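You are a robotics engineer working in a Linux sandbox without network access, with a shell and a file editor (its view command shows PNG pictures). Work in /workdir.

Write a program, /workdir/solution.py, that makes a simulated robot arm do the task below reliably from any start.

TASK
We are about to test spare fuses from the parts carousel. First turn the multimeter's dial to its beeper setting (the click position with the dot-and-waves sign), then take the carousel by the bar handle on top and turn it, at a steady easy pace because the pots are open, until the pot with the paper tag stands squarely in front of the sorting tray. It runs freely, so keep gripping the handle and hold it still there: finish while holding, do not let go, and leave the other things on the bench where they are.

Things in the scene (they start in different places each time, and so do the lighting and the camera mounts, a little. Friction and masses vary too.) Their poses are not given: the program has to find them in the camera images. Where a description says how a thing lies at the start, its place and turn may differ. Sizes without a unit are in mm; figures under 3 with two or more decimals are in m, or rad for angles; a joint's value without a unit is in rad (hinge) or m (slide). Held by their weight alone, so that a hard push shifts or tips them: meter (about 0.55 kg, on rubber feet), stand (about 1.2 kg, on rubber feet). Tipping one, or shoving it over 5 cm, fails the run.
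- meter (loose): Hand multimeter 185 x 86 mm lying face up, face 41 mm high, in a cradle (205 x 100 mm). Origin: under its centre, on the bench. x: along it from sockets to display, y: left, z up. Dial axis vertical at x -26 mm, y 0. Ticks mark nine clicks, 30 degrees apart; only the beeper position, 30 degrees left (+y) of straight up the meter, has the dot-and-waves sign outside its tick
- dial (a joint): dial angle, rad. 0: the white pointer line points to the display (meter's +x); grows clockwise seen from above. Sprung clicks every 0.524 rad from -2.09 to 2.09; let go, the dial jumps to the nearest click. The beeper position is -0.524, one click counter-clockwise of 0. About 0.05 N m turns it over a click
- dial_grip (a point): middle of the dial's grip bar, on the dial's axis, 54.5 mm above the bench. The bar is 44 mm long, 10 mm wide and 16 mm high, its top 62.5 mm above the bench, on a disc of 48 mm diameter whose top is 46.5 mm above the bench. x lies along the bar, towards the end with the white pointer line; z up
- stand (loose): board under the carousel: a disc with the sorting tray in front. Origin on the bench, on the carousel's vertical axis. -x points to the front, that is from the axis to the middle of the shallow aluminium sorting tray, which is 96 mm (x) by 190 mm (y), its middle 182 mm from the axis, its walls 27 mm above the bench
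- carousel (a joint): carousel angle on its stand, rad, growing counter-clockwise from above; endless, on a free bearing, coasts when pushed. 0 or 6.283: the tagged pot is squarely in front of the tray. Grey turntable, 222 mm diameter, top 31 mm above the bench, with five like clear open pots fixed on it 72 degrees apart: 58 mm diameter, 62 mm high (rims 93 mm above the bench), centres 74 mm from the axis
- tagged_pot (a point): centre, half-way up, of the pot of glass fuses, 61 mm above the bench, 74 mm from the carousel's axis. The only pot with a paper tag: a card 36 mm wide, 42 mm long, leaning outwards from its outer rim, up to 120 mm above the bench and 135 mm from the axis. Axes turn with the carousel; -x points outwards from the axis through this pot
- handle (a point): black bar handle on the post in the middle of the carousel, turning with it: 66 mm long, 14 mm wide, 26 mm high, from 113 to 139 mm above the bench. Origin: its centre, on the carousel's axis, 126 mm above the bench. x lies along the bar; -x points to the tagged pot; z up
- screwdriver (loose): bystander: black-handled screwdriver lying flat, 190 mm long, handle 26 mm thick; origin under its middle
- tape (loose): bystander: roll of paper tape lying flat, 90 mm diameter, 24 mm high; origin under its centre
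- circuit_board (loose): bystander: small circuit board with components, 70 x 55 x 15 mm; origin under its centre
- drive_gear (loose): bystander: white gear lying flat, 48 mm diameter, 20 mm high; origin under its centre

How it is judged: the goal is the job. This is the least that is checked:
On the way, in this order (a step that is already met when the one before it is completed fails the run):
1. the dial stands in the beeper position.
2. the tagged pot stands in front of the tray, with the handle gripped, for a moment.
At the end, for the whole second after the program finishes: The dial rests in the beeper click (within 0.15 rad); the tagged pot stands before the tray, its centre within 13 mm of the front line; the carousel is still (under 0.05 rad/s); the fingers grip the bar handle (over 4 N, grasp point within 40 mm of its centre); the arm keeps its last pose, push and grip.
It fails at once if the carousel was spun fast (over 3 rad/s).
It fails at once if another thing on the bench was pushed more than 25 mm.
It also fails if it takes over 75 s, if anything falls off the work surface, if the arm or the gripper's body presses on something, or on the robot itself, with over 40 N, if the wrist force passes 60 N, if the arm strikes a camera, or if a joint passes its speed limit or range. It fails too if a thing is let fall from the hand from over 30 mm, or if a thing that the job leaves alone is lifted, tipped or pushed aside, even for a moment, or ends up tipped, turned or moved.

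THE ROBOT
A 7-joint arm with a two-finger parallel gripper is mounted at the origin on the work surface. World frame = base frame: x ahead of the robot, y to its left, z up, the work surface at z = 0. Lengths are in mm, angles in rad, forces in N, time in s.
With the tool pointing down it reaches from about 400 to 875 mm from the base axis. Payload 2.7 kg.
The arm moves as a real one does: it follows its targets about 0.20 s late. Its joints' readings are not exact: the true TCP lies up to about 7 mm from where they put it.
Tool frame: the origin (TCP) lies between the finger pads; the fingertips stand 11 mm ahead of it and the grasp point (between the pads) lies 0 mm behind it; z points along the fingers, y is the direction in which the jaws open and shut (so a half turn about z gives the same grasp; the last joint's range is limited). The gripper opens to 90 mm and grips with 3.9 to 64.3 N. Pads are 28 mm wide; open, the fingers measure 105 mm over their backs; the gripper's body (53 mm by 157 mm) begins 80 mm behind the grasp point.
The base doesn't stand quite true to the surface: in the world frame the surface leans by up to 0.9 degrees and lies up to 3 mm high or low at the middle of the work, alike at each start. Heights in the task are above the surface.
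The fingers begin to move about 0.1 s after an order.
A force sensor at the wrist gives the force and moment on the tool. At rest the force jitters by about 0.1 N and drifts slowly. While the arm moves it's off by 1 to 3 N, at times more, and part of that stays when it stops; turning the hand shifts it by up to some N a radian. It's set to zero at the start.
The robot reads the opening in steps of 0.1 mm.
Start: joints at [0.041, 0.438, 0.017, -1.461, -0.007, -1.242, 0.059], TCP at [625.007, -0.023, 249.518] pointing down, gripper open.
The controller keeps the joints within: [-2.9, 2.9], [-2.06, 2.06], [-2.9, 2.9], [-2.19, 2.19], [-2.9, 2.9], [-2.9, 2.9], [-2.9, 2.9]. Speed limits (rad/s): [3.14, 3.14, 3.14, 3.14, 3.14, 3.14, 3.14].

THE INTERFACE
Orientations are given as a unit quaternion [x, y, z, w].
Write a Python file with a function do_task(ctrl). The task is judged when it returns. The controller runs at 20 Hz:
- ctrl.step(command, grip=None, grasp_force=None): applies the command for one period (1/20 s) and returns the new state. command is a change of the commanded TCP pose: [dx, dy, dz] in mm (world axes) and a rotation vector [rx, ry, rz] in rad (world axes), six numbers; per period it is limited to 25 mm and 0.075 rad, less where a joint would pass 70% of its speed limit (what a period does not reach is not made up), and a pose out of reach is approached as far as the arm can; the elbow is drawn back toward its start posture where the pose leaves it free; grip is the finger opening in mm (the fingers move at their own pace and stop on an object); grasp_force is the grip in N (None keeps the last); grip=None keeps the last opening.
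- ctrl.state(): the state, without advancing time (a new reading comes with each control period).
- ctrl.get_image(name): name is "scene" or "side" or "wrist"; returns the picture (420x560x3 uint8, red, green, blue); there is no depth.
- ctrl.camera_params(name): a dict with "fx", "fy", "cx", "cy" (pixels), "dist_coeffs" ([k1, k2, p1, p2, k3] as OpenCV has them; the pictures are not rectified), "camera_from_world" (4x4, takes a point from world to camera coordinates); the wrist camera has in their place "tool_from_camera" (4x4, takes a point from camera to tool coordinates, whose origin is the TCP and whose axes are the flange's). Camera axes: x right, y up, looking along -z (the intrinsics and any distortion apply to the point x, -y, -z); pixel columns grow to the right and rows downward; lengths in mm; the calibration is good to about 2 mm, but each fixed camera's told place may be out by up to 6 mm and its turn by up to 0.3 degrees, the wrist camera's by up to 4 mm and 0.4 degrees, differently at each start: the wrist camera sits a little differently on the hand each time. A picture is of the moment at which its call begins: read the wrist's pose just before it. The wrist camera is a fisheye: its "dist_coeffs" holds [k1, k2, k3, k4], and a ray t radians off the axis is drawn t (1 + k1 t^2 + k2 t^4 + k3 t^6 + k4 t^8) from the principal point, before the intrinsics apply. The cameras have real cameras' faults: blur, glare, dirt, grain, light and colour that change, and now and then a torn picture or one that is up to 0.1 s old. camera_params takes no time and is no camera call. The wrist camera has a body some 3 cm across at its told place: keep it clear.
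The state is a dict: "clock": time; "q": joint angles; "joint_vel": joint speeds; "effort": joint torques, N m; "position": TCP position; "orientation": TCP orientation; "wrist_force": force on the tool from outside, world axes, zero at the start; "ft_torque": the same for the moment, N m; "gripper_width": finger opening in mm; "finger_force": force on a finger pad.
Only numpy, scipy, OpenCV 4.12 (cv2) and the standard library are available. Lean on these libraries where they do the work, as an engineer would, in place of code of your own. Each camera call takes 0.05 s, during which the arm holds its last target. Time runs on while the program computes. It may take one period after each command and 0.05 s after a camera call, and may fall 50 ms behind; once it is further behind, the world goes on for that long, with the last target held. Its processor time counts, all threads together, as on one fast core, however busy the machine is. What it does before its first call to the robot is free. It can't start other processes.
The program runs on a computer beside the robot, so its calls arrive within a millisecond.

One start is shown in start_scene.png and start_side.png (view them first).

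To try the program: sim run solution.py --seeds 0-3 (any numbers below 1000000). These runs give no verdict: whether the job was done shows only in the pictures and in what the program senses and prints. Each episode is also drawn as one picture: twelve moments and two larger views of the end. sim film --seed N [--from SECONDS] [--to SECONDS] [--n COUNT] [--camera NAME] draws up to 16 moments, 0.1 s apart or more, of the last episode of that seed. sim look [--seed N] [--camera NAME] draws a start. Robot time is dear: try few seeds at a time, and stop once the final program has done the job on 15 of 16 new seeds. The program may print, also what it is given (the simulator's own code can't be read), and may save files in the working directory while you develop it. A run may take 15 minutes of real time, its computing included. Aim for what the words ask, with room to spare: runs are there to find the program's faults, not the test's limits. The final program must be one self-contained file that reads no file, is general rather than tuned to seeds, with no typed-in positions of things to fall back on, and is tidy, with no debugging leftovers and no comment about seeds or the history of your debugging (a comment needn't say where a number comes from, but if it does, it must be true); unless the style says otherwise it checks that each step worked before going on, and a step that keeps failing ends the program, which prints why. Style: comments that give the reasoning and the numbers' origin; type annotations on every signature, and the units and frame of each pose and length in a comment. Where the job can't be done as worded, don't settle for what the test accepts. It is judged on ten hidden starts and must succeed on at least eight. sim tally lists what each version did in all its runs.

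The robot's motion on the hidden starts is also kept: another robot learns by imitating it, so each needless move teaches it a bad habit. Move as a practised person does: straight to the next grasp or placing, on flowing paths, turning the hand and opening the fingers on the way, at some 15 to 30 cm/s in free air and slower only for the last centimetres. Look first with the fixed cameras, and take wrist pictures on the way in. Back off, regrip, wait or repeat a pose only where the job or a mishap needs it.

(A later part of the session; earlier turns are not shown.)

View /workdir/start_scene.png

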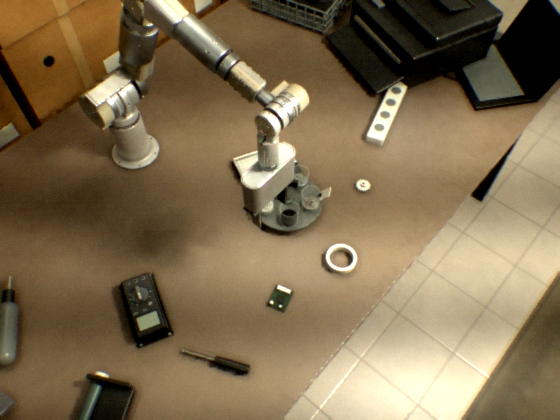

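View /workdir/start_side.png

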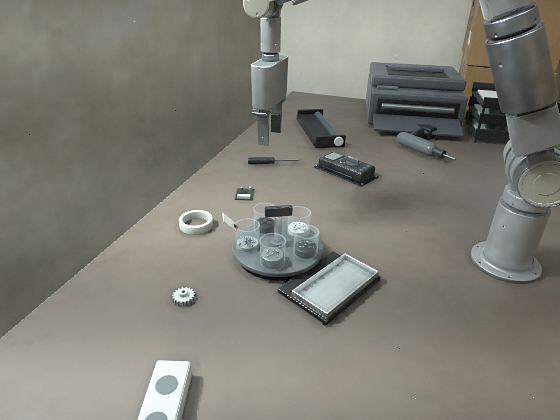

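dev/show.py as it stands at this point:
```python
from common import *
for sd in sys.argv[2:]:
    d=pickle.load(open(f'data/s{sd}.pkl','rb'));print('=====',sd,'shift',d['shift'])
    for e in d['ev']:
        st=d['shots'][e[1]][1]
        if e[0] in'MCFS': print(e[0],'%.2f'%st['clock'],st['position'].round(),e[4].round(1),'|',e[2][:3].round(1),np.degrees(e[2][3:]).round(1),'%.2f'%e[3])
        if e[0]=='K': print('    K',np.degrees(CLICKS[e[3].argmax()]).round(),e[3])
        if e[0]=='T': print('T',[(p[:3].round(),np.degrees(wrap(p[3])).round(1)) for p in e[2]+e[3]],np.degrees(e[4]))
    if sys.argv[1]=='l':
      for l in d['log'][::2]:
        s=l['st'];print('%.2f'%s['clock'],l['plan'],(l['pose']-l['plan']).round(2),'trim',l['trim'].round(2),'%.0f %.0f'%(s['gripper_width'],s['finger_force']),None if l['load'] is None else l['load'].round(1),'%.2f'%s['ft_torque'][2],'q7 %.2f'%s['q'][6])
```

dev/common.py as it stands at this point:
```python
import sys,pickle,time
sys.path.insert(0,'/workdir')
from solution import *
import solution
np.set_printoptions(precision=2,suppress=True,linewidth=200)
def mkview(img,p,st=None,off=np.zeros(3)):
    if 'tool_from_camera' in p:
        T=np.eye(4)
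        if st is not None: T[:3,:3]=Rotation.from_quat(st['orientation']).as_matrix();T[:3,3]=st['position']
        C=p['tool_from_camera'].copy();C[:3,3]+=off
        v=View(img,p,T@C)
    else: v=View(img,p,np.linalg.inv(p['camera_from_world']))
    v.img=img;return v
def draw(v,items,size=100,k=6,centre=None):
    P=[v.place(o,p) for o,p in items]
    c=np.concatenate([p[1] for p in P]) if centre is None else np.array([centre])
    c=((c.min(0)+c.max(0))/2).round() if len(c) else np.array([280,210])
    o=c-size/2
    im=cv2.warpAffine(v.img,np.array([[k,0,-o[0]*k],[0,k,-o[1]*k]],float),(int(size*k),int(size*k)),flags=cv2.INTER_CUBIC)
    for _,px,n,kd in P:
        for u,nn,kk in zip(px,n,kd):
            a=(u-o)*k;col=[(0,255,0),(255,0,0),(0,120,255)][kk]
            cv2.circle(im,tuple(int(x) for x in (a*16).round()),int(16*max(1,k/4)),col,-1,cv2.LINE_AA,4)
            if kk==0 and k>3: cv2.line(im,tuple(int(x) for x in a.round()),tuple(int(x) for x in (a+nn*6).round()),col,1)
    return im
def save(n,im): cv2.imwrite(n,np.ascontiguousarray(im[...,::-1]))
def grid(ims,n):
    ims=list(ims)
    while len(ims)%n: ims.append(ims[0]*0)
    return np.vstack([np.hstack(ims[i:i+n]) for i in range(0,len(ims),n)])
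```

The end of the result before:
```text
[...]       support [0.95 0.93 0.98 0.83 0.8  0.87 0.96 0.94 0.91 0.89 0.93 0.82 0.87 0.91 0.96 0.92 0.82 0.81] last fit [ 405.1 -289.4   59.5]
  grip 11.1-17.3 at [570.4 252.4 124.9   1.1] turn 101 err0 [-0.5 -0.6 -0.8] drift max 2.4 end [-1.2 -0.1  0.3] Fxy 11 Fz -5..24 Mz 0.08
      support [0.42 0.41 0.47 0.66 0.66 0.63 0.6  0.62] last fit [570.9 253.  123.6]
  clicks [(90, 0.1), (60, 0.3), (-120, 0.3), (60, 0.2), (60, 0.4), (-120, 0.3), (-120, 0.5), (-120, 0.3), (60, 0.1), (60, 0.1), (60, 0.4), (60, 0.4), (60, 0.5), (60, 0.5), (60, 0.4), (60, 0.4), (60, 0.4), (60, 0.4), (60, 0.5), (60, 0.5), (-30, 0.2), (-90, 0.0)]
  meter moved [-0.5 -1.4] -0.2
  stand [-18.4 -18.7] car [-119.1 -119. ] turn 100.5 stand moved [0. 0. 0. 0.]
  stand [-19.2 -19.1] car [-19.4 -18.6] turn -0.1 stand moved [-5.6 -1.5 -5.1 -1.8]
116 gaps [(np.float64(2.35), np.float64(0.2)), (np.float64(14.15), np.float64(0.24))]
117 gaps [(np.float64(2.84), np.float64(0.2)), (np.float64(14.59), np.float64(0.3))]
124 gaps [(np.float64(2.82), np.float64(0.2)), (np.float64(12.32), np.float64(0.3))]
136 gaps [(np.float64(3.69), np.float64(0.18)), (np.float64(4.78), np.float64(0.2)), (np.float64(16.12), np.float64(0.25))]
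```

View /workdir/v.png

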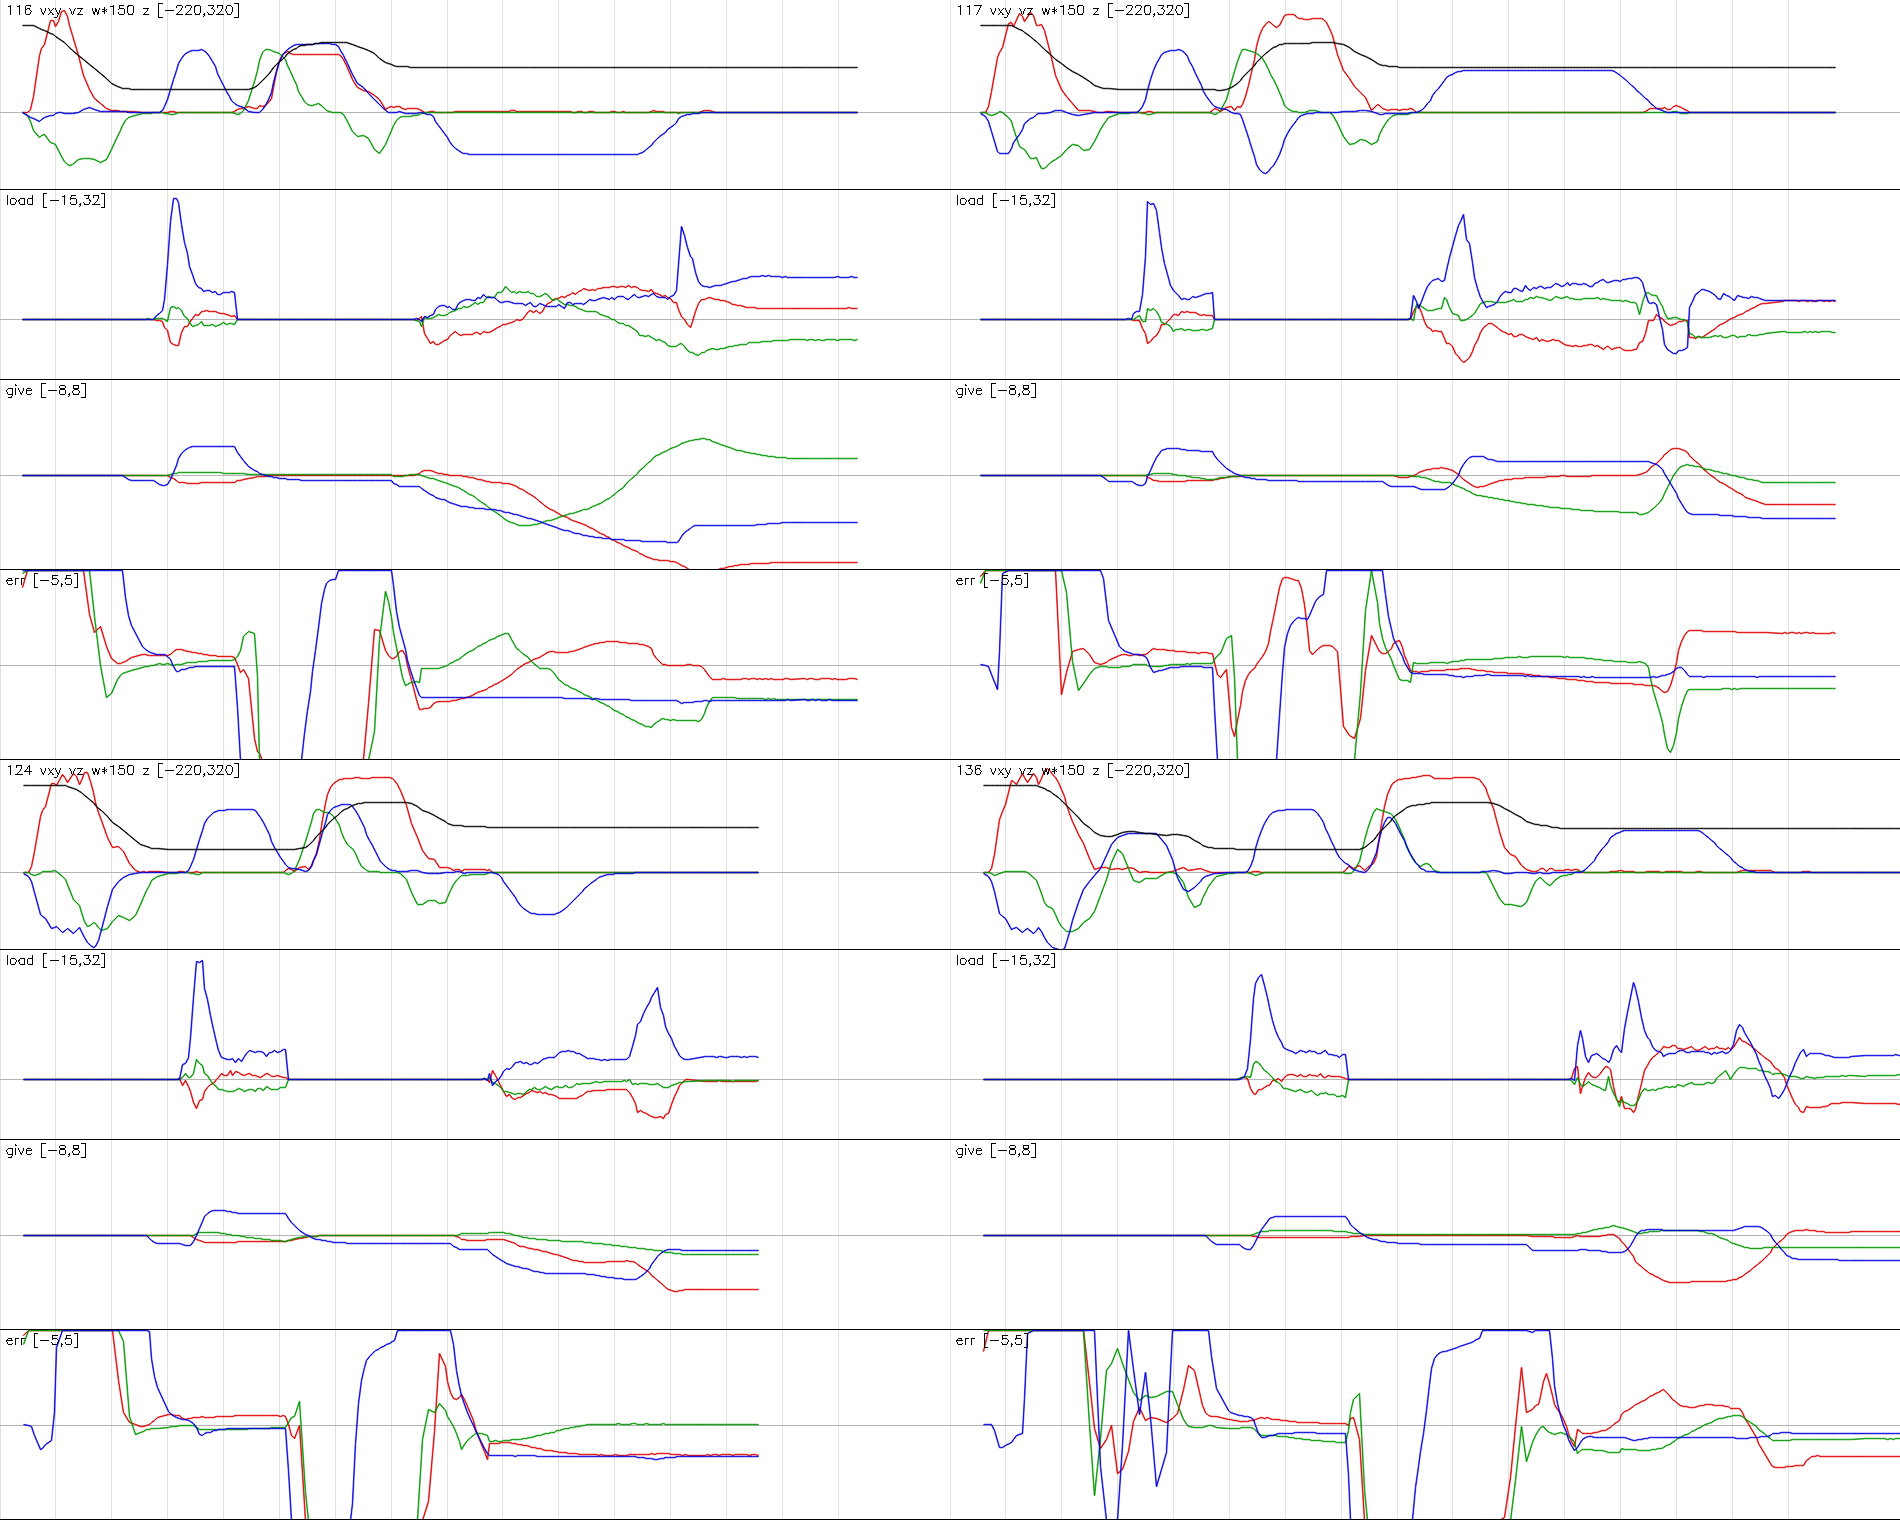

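```bash
cd /workdir; python3 dev/show.py n 136 | cut -c1-170; cat > dev/v6.py <<'E'
from common import *
ims=[]
for sd in sys.argv[1:]:
    d=pickle.load(open(f'data/s{sd}.pkl','rb'))
    K=[e for e in d['ev'] if e[0]=='K'][1:]
    for e in [K[i] for i in np.linspace(0,len(K)-3,6).round().astype(int)]+K[-2:]:
        n,st,img=d['shots'][e[1]];v=mkview(img,d['cams'][n],st,d['shift'])
        ims.append(draw(v,[],70,3.5,centre=v.project(e[2][:3])))
save('v.png',grid(ims,8))
d=pickle.load(open(f'data/s136.pkl','rb'));ims=[]
for e in [e for e in d['ev'] if e[0]=='C'][-4:]:
    n,st,img=d['shots'][e[1]];v=mkview(img,d['cams'][n],st,d['shift']);ims.append(draw(v,[(CAROUSEL,e[2])],220,4))
save('v2.png',grid(ims,2))
E
python3 dev/v6.py 136 116 124 4 1 2
```

View /workdir/v.png

View /workdir/v2.png

```text
===== 136 shift [-0.17  2.86 -2.32]
    K 90.0 [ 0.26 -0.09 -0.18 -0.35 -0.51 -0.27  0.44  0.51  0.39]
F 0.59 [625.   0. 249.] [ 0.  -0.1 -0.2 -0. ] | [ 0.2 -2.8  2.6] [-0.  0.  0.] 0.68
F 0.79 [621.  -4. 248.] [-54.9 -55.2 -11.   -0.5] | [ 0.1 -2.9  2.5] [-0.  0.  0.] 0.72
F 0.99 [600. -31. 248.] [-121.8 -164.3    1.7   -0.9] | [ 0.1 -2.9  2.3] [-0.  0. -0.] 0.71
F 1.19 [570. -72. 248.] [-148.6 -200.5    1.9   -1. ] | [ 0.2 -2.9  2.2] [-0.  0. -0.] 0.70
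F 1.39 [ 537. -115.  248.] [-151.6 -204.3   -0.9   -1.1] | [ 0.2 -2.8  2.3] [-0.  0.  0.] 0.68
M 2.19 [ 420. -271.  164.] [ -79.3 -104.  -169.2   -0.8] | [ 398.2 -295.2   57.7] [-9.4  0.  -0. ] 0.37
M 2.29 [ 413. -280.  148.] [ -67.1  -79.4 -159.3   -0.5] | [ 402.3 -291.1   59.2] [-5.7  0.  -0. ] 0.37
M 2.39 [ 408. -286.  134.] [ -48.1  -66.6 -135.3   -0.3] | [ 405.5 -287.7   65.2] [-4.3  0.  -0. ] 0.31
M 2.49 [ 406. -289.  121.] [ -12.8  -14.4 -134.4   -0.1] | [ 405.9 -284.    61.4] [-4.7  0.  -0. ] 0.43
    K 60.0 [ 0.14 -0.21 -0.37 -0.04 -0.16 -0.26  0.58  0.26  0.16]
M 2.59 [ 405. -289.  109.] [  -4.7    4.4 -107.    -0. ] | [ 406.1 -289.3   59.8] [-1.   0.  -0.1] 0.95
    K -120.0 [ 0.76  0.24  0.09  0.14 -0.28 -0.41  0.46 -0.34 -0.28]
M 2.69 [ 405. -287.  103.] [  2.5  18.1 -52.2   0.1] | [ 406.1 -289.2   59.3] [-1.   0.  -0.2] 0.93
    K 60.0 [ 0.51  0.31  0.2  -0.08 -0.2  -0.43  0.72 -0.3  -0.31]
M 2.79 [ 406. -286.  101.] [ 13.   10.1 -13.2   0.4] | [ 406.  -289.2   59. ] [-1.   0.1 -0.2] 0.98
    K 60.0 [ 0.44  0.33  0.13  0.02  0.18 -0.35  0.8  -0.28 -0.35]
M 2.89 [ 405. -286.  104.] [-27.5   7.3  47.3   0.6] | [ 406.  -289.5   59.4] [-1.2  0.1 -0.2] 0.83
    K -120.0 [ 0.71  0.21 -0.26 -0.24  0.06 -0.32  0.45 -0.39 -0.02]
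M 2.99 [ 403. -286.  111.] [-4.7 -5.6 79.6  0.7] | [ 405.9 -289.3   59.1] [-1.1  0.1 -0.2] 0.80
    K -120.0 [ 0.89  0.12  0.01 -0.18 -0.1  -0.34  0.43 -0.42 -0.22]
M 3.09 [ 404. -287.  117.] [ 7.4 -9.1 45.   0.7] | [ 405.8 -289.3   59. ] [-1.2  0.1 -0.3] 0.87
    K -120.0 [ 0.79 -0.3  -0.23 -0.21 -0.18 -0.38  0.45 -0.11  0.21]
M 3.19 [ 405. -287.  117.] [12.1 -6.1 -5.2  0.7] | [ 405.8 -289.2   58.9] [-1.2  0.1 -0.3] 0.96
    K 60.0 [ 0.62 -0.22 -0.26 -0.19 -0.24 -0.17  0.71  0.1   0.22]
M 3.29 [ 407. -288.  115.] [ 13.9  -9.5 -31.7   0.7] | [ 405.6 -289.2   58.9] [-1.1  0.1 -0.3] 0.94
    K 60.0 [ 0.57 -0.23 -0.31 -0.11 -0.31 -0.09  0.72  0.18  0.2 ]
M 3.39 [ 406. -288.  112.] [ -9.    3.6 -30.1   0.7] | [ 405.6 -289.3   59. ] [-1.1  0.1 -0.3] 0.91
    K 60.0 [ 0.45 -0.31 -0.3  -0.15 -0.31 -0.16  0.84  0.22  0.23]
M 3.49 [ 406. -288.  110.] [ -1.2  -0.6 -10.4   0.7] | [ 405.5 -289.2   58.6] [-1.1  0.1 -0.3] 0.89
    K 60.0 [ 0.41 -0.38 -0.34 -0.14 -0.33 -0.21  0.83  0.19  0.2 ]
M 3.59 [ 406. -288.  109.] [  1.6  -2.4 -20.7   0.7] | [ 405.6 -289.4   57.9] [ 0.7  0.1 -0.3] 0.93
    K 60.0 [ 0.41 -0.05 -0.35 -0.14 -0.33 -0.46  0.87 -0.12  0.22]
M 3.69 [ 406. -288.  107.] [ -4.4   2.5 -16.    0.7] | [ 405.4 -289.3   58.6] [-1.2  0.1 -0.3] 0.82
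    K 60.0 [ 0.23 -0.23 -0.34 -0.12 -0.32 -0.18  0.72 -0.07  0.22]
M 3.88 [ 406. -287.  107.] [3.2 0.7 6.2 0.5] | [ 405.6 -289.1   59.1] [ 1.   0.1 -0.3] 0.87
    K 60.0 [ 0.33 -0.2  -0.32 -0.14 -0.34 -0.27  0.76 -0.03  0.25]
M 3.98 [ 406. -288.  107.] [ 0.3 -6.8 -1.   0.2] | [ 405.2 -289.1   58.3] [-1.   0.1 -0.3] 0.91
    K 60.0 [ 0.42 -0.16 -0.3  -0.13 -0.36 -0.25  0.8  -0.01  0.26]
M 4.08 [ 406. -289.  107.] [ 8.7 -7.4 -7.4 -0.2] | [ 405.2 -289.3   58.7] [-1.1  0.1 -0.4] 0.96
    K 60.0 [ 0.38 -0.22 -0.35 -0.12 -0.34 -0.28  0.79  0.02  0.22]
M 4.17 [ 408. -289.  104.] [ 16.2  -7.3 -35.8  -0.3] | [ 405.2 -289.3   59. ] [-1.1  0.1 -0.4] 0.92
    K 60.0 [ 0.36 -0.24 -0.37 -0.29 -0.38 -0.03  0.8  -0.03  0.22]
M 4.28 [ 408. -289.   97.] [  2.3  -2.5 -89.7  -0.4] | [ 405.1 -289.5   58.9] [-1.2  0.1 -0.4] 0.82
    K 60.0 [ 0.25 -0.21 -0.36 -0.21 -0.38 -0.24  0.71 -0.12  0.22]
M 4.38 [ 407. -290.   86.] [ -12.5   -1.5 -106.7   -0.3] | [ 405.1 -289.4   59.5] [-1.2  0.1 -0.4] 0.81
    K 60.0 [ 0.3  -0.38 -0.34 -0.18 -0.38  0.03  0.75 -0.01  0.19]
M 7.22 [ 405. -288.   66.] [-7.5  3.   3.7  0. ] | [ 404.6 -290.7   58.6] [-1.3  0.1 -0.4] 0.97
    K -30.0 [ 0.18  0.14 -0.51  0.44 -0.37 -0.37 -0.49 -0.25  0.19]
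M 7.33 [ 403. -287.   69.] [-34.4  13.8  41.4   0. ] | [ 404.4 -290.8   59.5] [-1.1  0.1 -0.4] 0.81
    K -90.0 [ 0.15  0.24 -0.47  0.2  -0.37 -0.35 -0.52 -0.41  0.19]
T [(array([574., 243., 126.]), np.float64(-18.4)), (array([570., 258., 125.]), np.float64(-18.7)), (array([575., 241., 126.]), np.float64(-119.1)), (array([567., 258., 12
C 9.62 [559. 207. 199.] [ 57.  211.2  -9.3   0. ] | [570.3 250.9 128.3] [240.5   0.1  -0.2] 0.42
C 9.72 [564. 226. 195.] [ 37.5 169.3 -52.4   0.1] | [570.9 252.6 129.6] [240.7   0.1  -0.3] 0.41
C 9.82 [565. 237. 187.] [  5.9  92.2 -86.7  -0. ] | [571.3 260.1 121.8] [240.6   0.2  -0.2] 0.47
C 9.93 [567. 243. 178.] [ 25.4  59.3 -92.8  -0. ] | [572.6 255.9 123.2] [240.3   0.2  -0.2] 0.66
C 10.03 [569. 248. 169.] [ 24.5  41.2 -94.9  -0. ] | [573.4 256.7 120. ] [240.3   0.2  -0.2] 0.66
C 10.12 [573. 251. 160.] [ 39.4  35.5 -91.4  -0. ] | [573.3 255.2 123.4] [240.3   0.2  -0.2] 0.63
C 10.22 [574. 253. 150.] [  -1.1    7.1 -105.     0. ] | [571.9 254.4 119.4] [240.4   0.2  -0.1] 0.60
C 10.32 [573. 253. 141.] [-12.5  -2.8 -81.4   0. ] | [570.9 253.  123.6] [240.4   0.2  -0.1] 0.62
T [(array([568., 242., 126.]), np.float64(-19.2)), (array([565., 257., 124.]), np.float64(-19.1)), (array([569., 241., 126.]), np.float64(-19.4)), (array([562., 257., 124
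```

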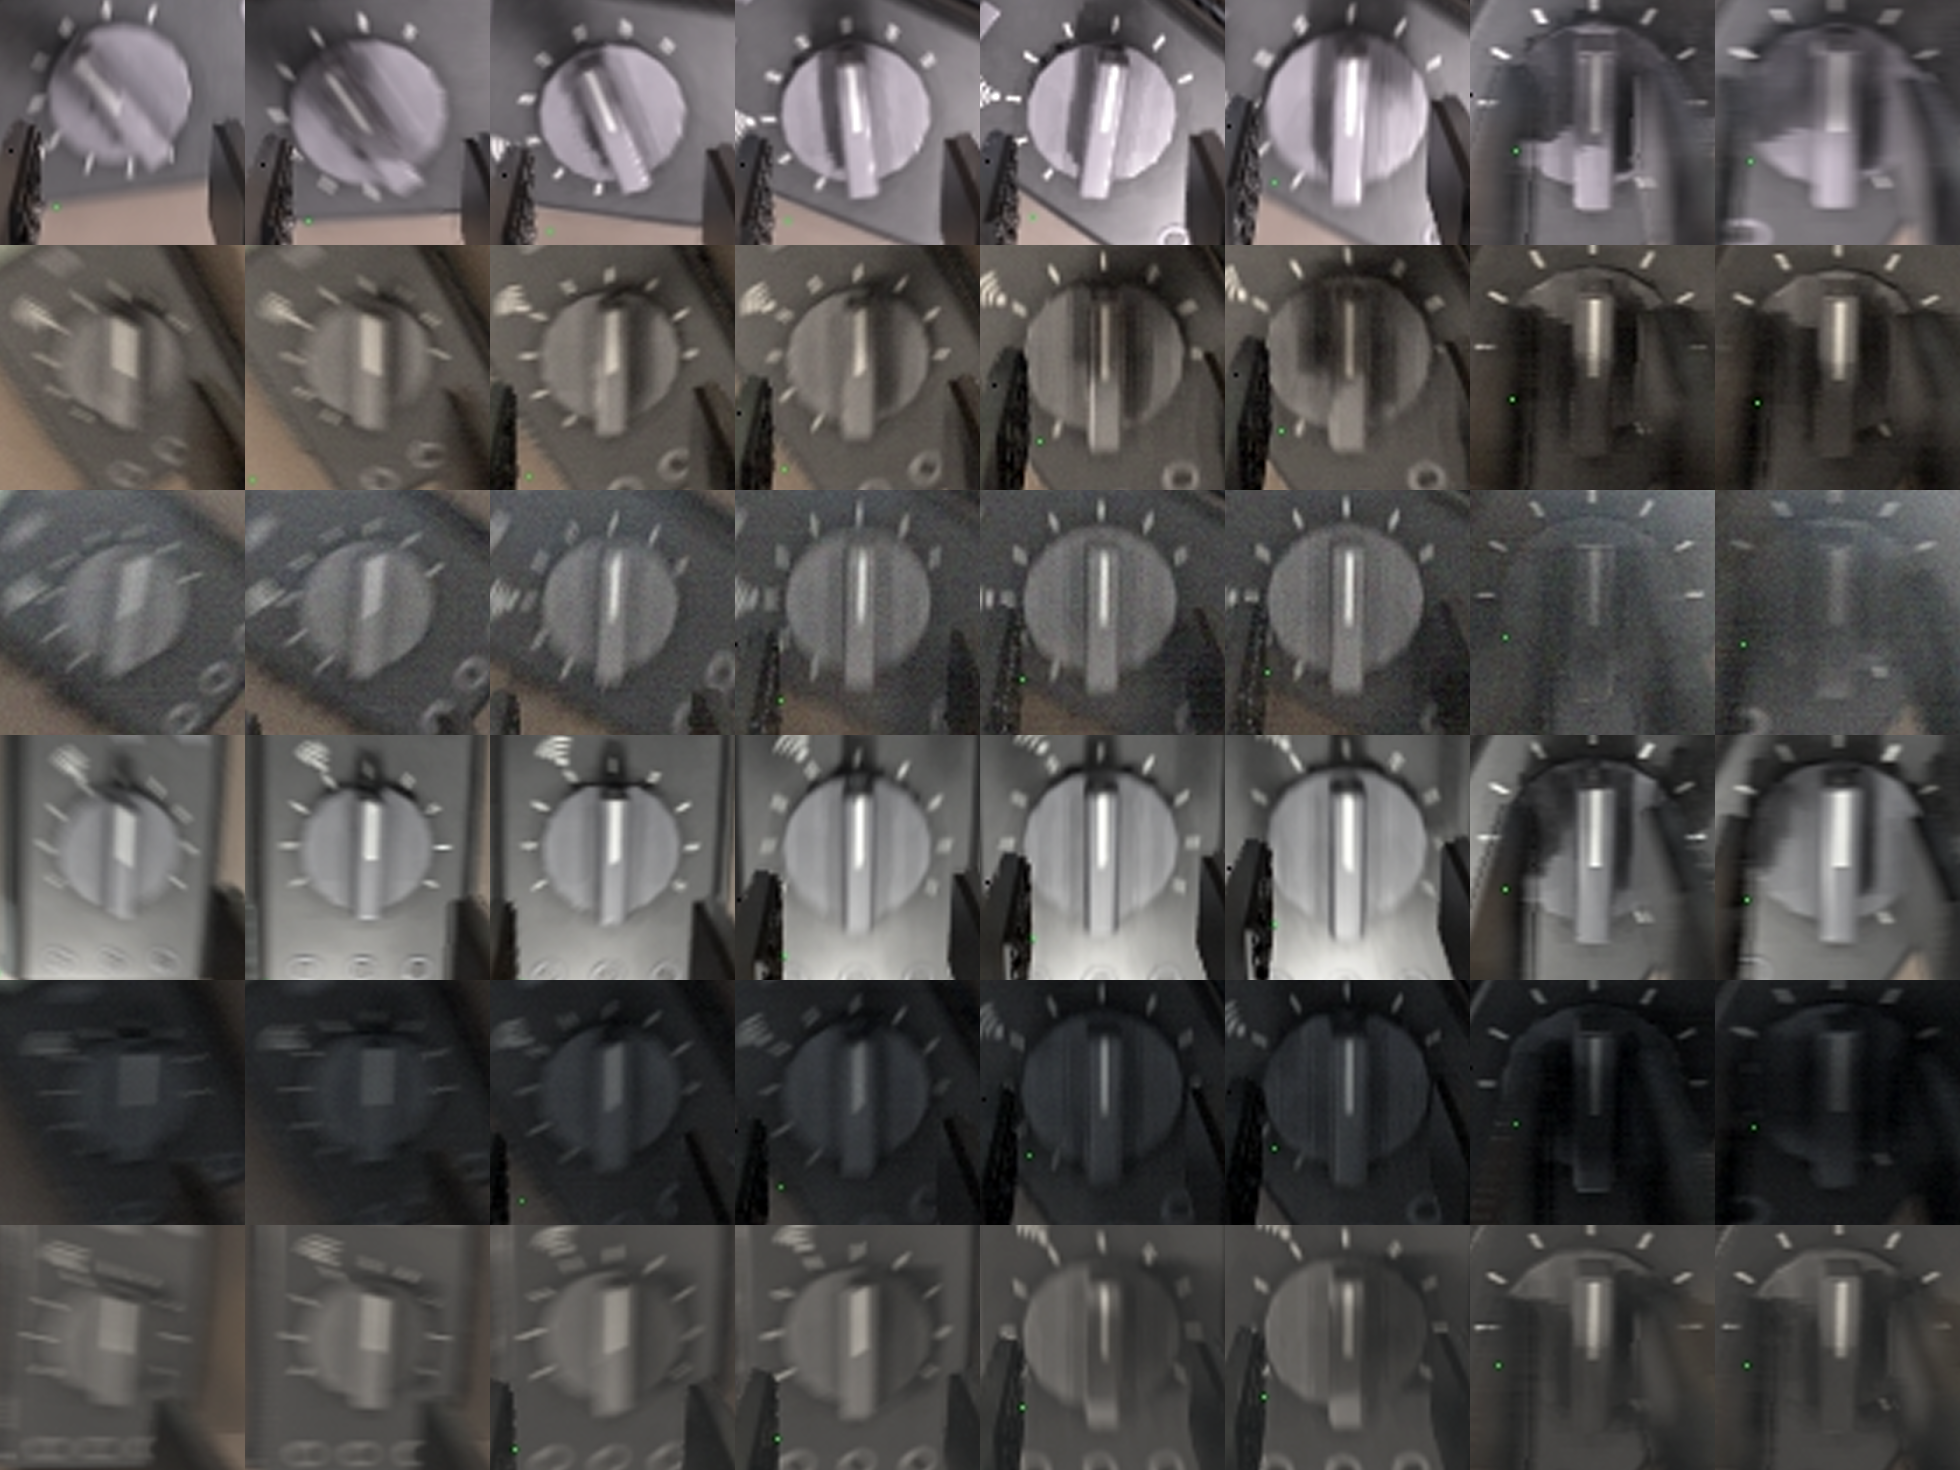

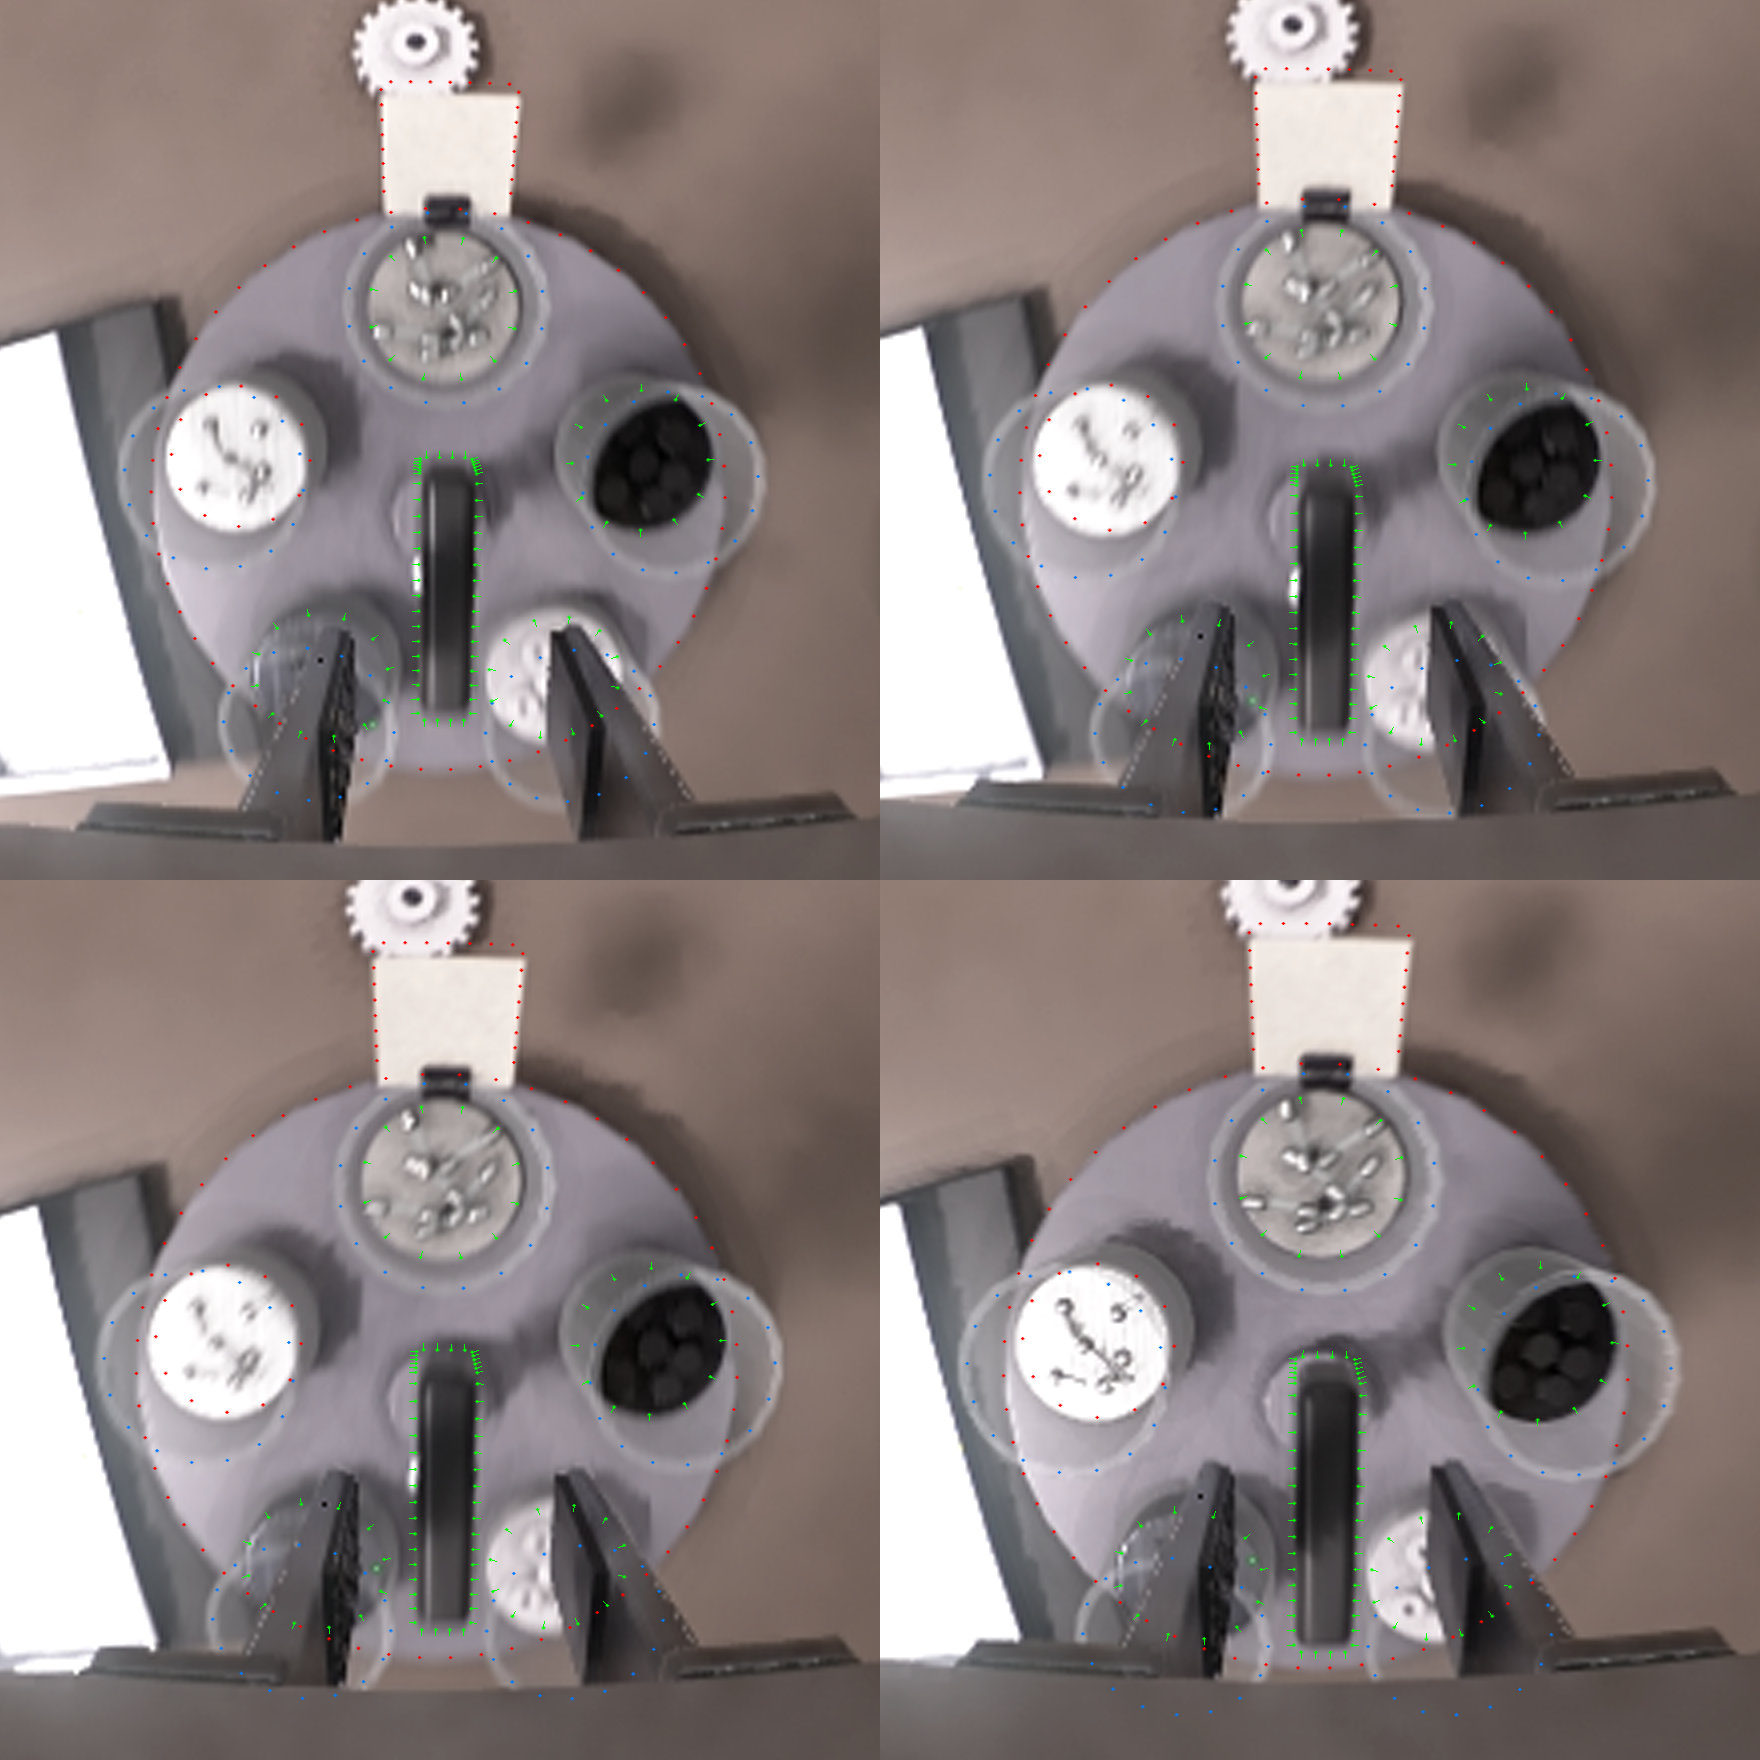

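```bash
cd /workdir; cat > dev/t5.py <<'E'
from common import *
import glob,re
truth={1:30,2:0,3:0,4:0,116:30,117:30,124:60,136:60}
lk=dict(zip(range(100,140),[0,30,60,60,0,30,60,30,60,0,60,60,60,30,30,60,30,30,30,30,0,30,30,0,60,0,0,60,0,0,0,0,60,60,60,30,60,30,60,0]))
cases=[]
for sd,tr in truth.items():
    d=pickle.load(open(f'data/s{sd}.pkl','rb'));K=[e for e in d['ev'] if e[0]=='K']
    for i,e in enumerate(K):
        n,st,img=d['shots'][e[1]];v=mkview(img,d['cams'][n],st,d['shift'])
        cases.append(('scene' if i==0 else 'post' if i>=len(K)-2 else 'wrist',sd,v,e[2],-30 if i>=len(K)-2 else tr))
    # ages
    L=d['log'];t=[l['st']['clock'] for l in L];P=np.array([l['pose'] for l in L])
    for kind in'MC':
        E=[e for e in d['ev'] if e[0]==kind and e[4][2]<-40 and e[3]>.45]
        z=np.array([e[2][2] for e in E]);z0=np.sort(z)[-2:].mean()
        print(sd,kind,'%.1f'%z0,np.array([(z0-e[2][2])/-e[4][2] for e in E]))
d=pickle.load(open('data/start0.pkl','rb'))
for sd,tr in lk.items():
    v=mkview(cv2.imread(f'looks/scene_{sd}.png')[...,::-1].copy(),d['cams']['scene']);cases.append(('scene',sd,v,find_meter(v),tr))
def line(v,o,p):
    _,px,n,k=v.place(o,p);return v.contrast(px[:,None],n,k).mean() if len(px) else 0
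def br(v,o,p):
    px=v.place(o,p)[1];return v.sample(px[None]).mean() if len(px) else 0
out=[]
for kind,sd,v,m,tr in cases:
    f=[]
    for c in CLICKS:
        p=turned(m,-c);q,r=slide(v,DIAL_RIDGE,p,2.5);q2,r2=slide(v,DIAL_POINTER,p,2.5)
        f.append([r,match(v,DIAL_BAR,p),saturate(br(v,DIAL_POINTER,q)-br(v,DIAL_POINTER,turned(q,np.pi))),saturate(line(v,DIAL_POINTER,p)-line(v,DIAL_POINTER,turned(p,np.pi))),r2,match(v,DIAL_POINTER,p),saturate(line(v,DIAL_POINTER,q)-line(v,DIAL_POINTER,turned(q,np.pi)))])
    out.append((kind,sd,np.array(f),(tr+120)//30))
for w in([1,.7,.4,0,0,0,0],[1,.7,0,.4,0,0,0],[1,.7,.1,0,0,0,.3],[0,.7,0,0,1,0,0],[0,.7,0,0,0,1,0],[1,.7,0,0,1,0,0],[1,.7,0,0,0,1,0],[1,.7,.1,0,0,1,0],[.5,.7,.1,0,0,1,0],[1,1,.1,0,.5,.5,0],[1,0,.1,0,0,1,0]):
    s=''
    for k in('scene','wrist','post'):
        m=[]
        for kind,sd,f,t in out:
            if kind==k: sc=f@w;m.append(sc[t]-np.delete(sc,t).max())
        s+=f' {k} {np.sort(m)[:4]} med {np.median(m):.2f}'
    print(w,s)
E
python3 dev/t5.py
```

```text
1 M 59.5 [ 0.    0.    0.    0.    0.    0.   -0.    0.04]
1 C 128.3 [ 0.    0.01  0.    0.01  0.   -0.  ]
2 M 59.7 [ 0.    0.01  0.01 -0.    0.01  0.01  0.01  0.05]
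2 C 127.7 [ 0.03  0.    0.01  0.07  0.    0.   -0.  ]
3 M 59.7 [ 0.    0.    0.    0.04  0.   -0.    0.  ]
3 C 128.2 [ 0.01  0.01  0.08  0.   -0.  ]
4 M 57.6 [ 0.02  0.    0.    0.   -0.    0.    0.  ]
4 C 126.6 [ 0.01  0.04  0.07 -0.  ]
116 M 61.8 [-0.01  0.01  0.03  0.04  0.07  0.06  0.03  0.08]
116 C 127.9 [ 0.01  0.01  0.01  0.01  0.   -0.  ]
117 M 62.0 [-0.02  0.03  0.04  0.05  0.06  0.05  0.04  0.12]
117 C 127.0 [ 0.08  0.08  0.    0.   -0.  ]
124 M 59.0 [ 0.01  0.01  0.    0.    0.   -0.    0.07]
124 C 129.3 [ 0.    0.01  0.   -0.    0.06]
136 M 59.7 [-0.    0.01  0.01  0.  ]
136 C 123.5 [ 0.02  0.    0.04  0.    0.04 -0.  ]
[1, 0.7, 0.4, 0, 0, 0, 0]  scene [-0.07  0.    0.21  0.38] med 0.85 wrist [-0.46 -0.34 -0.33 -0.3 ] med 0.56 post [0.02 0.2  0.27 0.33] med 0.74
[1, 0.7, 0, 0.4, 0, 0, 0]  scene [-0.53 -0.47 -0.4   0.07] med 0.77 wrist [-0.47 -0.22 -0.22 -0.15] med 0.67 post [0.45 0.48 0.53 0.54] med 0.81
[1, 0.7, 0.1, 0, 0, 0, 0.3]  scene [-0.33 -0.25 -0.22 -0.14] med 0.79 wrist [-0.2  -0.12 -0.04  0.03] med 0.66 post [0.26 0.4  0.51 0.58] med 0.77
[0, 0.7, 0, 0, 1, 0, 0]  scene [-0.42 -0.41 -0.06 -0.04] med 0.43 wrist [-0.26 -0.22 -0.08  0.06] med 0.73 post [0.62 0.67 0.7  0.72] med 0.92
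[0, 0.7, 0, 0, 0, 1, 0]  scene [-0.41 -0.3  -0.29 -0.05] med 0.78 wrist [-0.65 -0.32 -0.21 -0.15] med 0.98 post [0.6  0.67 0.81 0.92] med 1.12
[1, 0.7, 0, 0, 1, 0, 0]  scene [-0.41 -0.4  -0.04 -0.03] med 1.25 wrist [-0.62 -0.22 -0.05  0.06] med 1.09 post [0.84 0.92 0.98 1.05] med 1.38
[1, 0.7, 0, 0, 0, 1, 0]  scene [-0.2  -0.1  -0.06 -0.05] med 1.64 wrist [-0.51 -0.41 -0.21 -0.1 ] med 1.16 post [0.82 1.03 1.04 1.26] med 1.60
[1, 0.7, 0.1, 0, 0, 1, 0]  scene [-0.24 -0.11 -0.1   0.06] med 1.67 wrist [-0.53 -0.3  -0.11 -0.09] med 1.23 post [0.83 1.07 1.14 1.2 ] med 1.70
[0.5, 0.7, 0.1, 0, 0, 1, 0]  scene [-0.35 -0.23 -0.19  0.06] med 1.26 wrist [-0.41 -0.35 -0.12 -0.09] med 1.18 post [0.72 0.95 1.01 1.04] med 1.44
[1, 1, 0.1, 0, 0.5, 0.5, 0]  scene [-0.2  -0.17  0.07  0.08] med 1.59 wrist [-0.49 -0.1  -0.09  0.21] med 1.18 post [0.88 1.08 1.1  1.18] med 1.68
[1, 0, 0.1, 0, 0, 1, 0]  scene [-0.26 -0.11 -0.1   0.06] med 1.56 wrist [-0.66 -0.39 -0.09 -0.07] med 1.18 post [0.73 0.9  1.03 1.08] med 1.54
```

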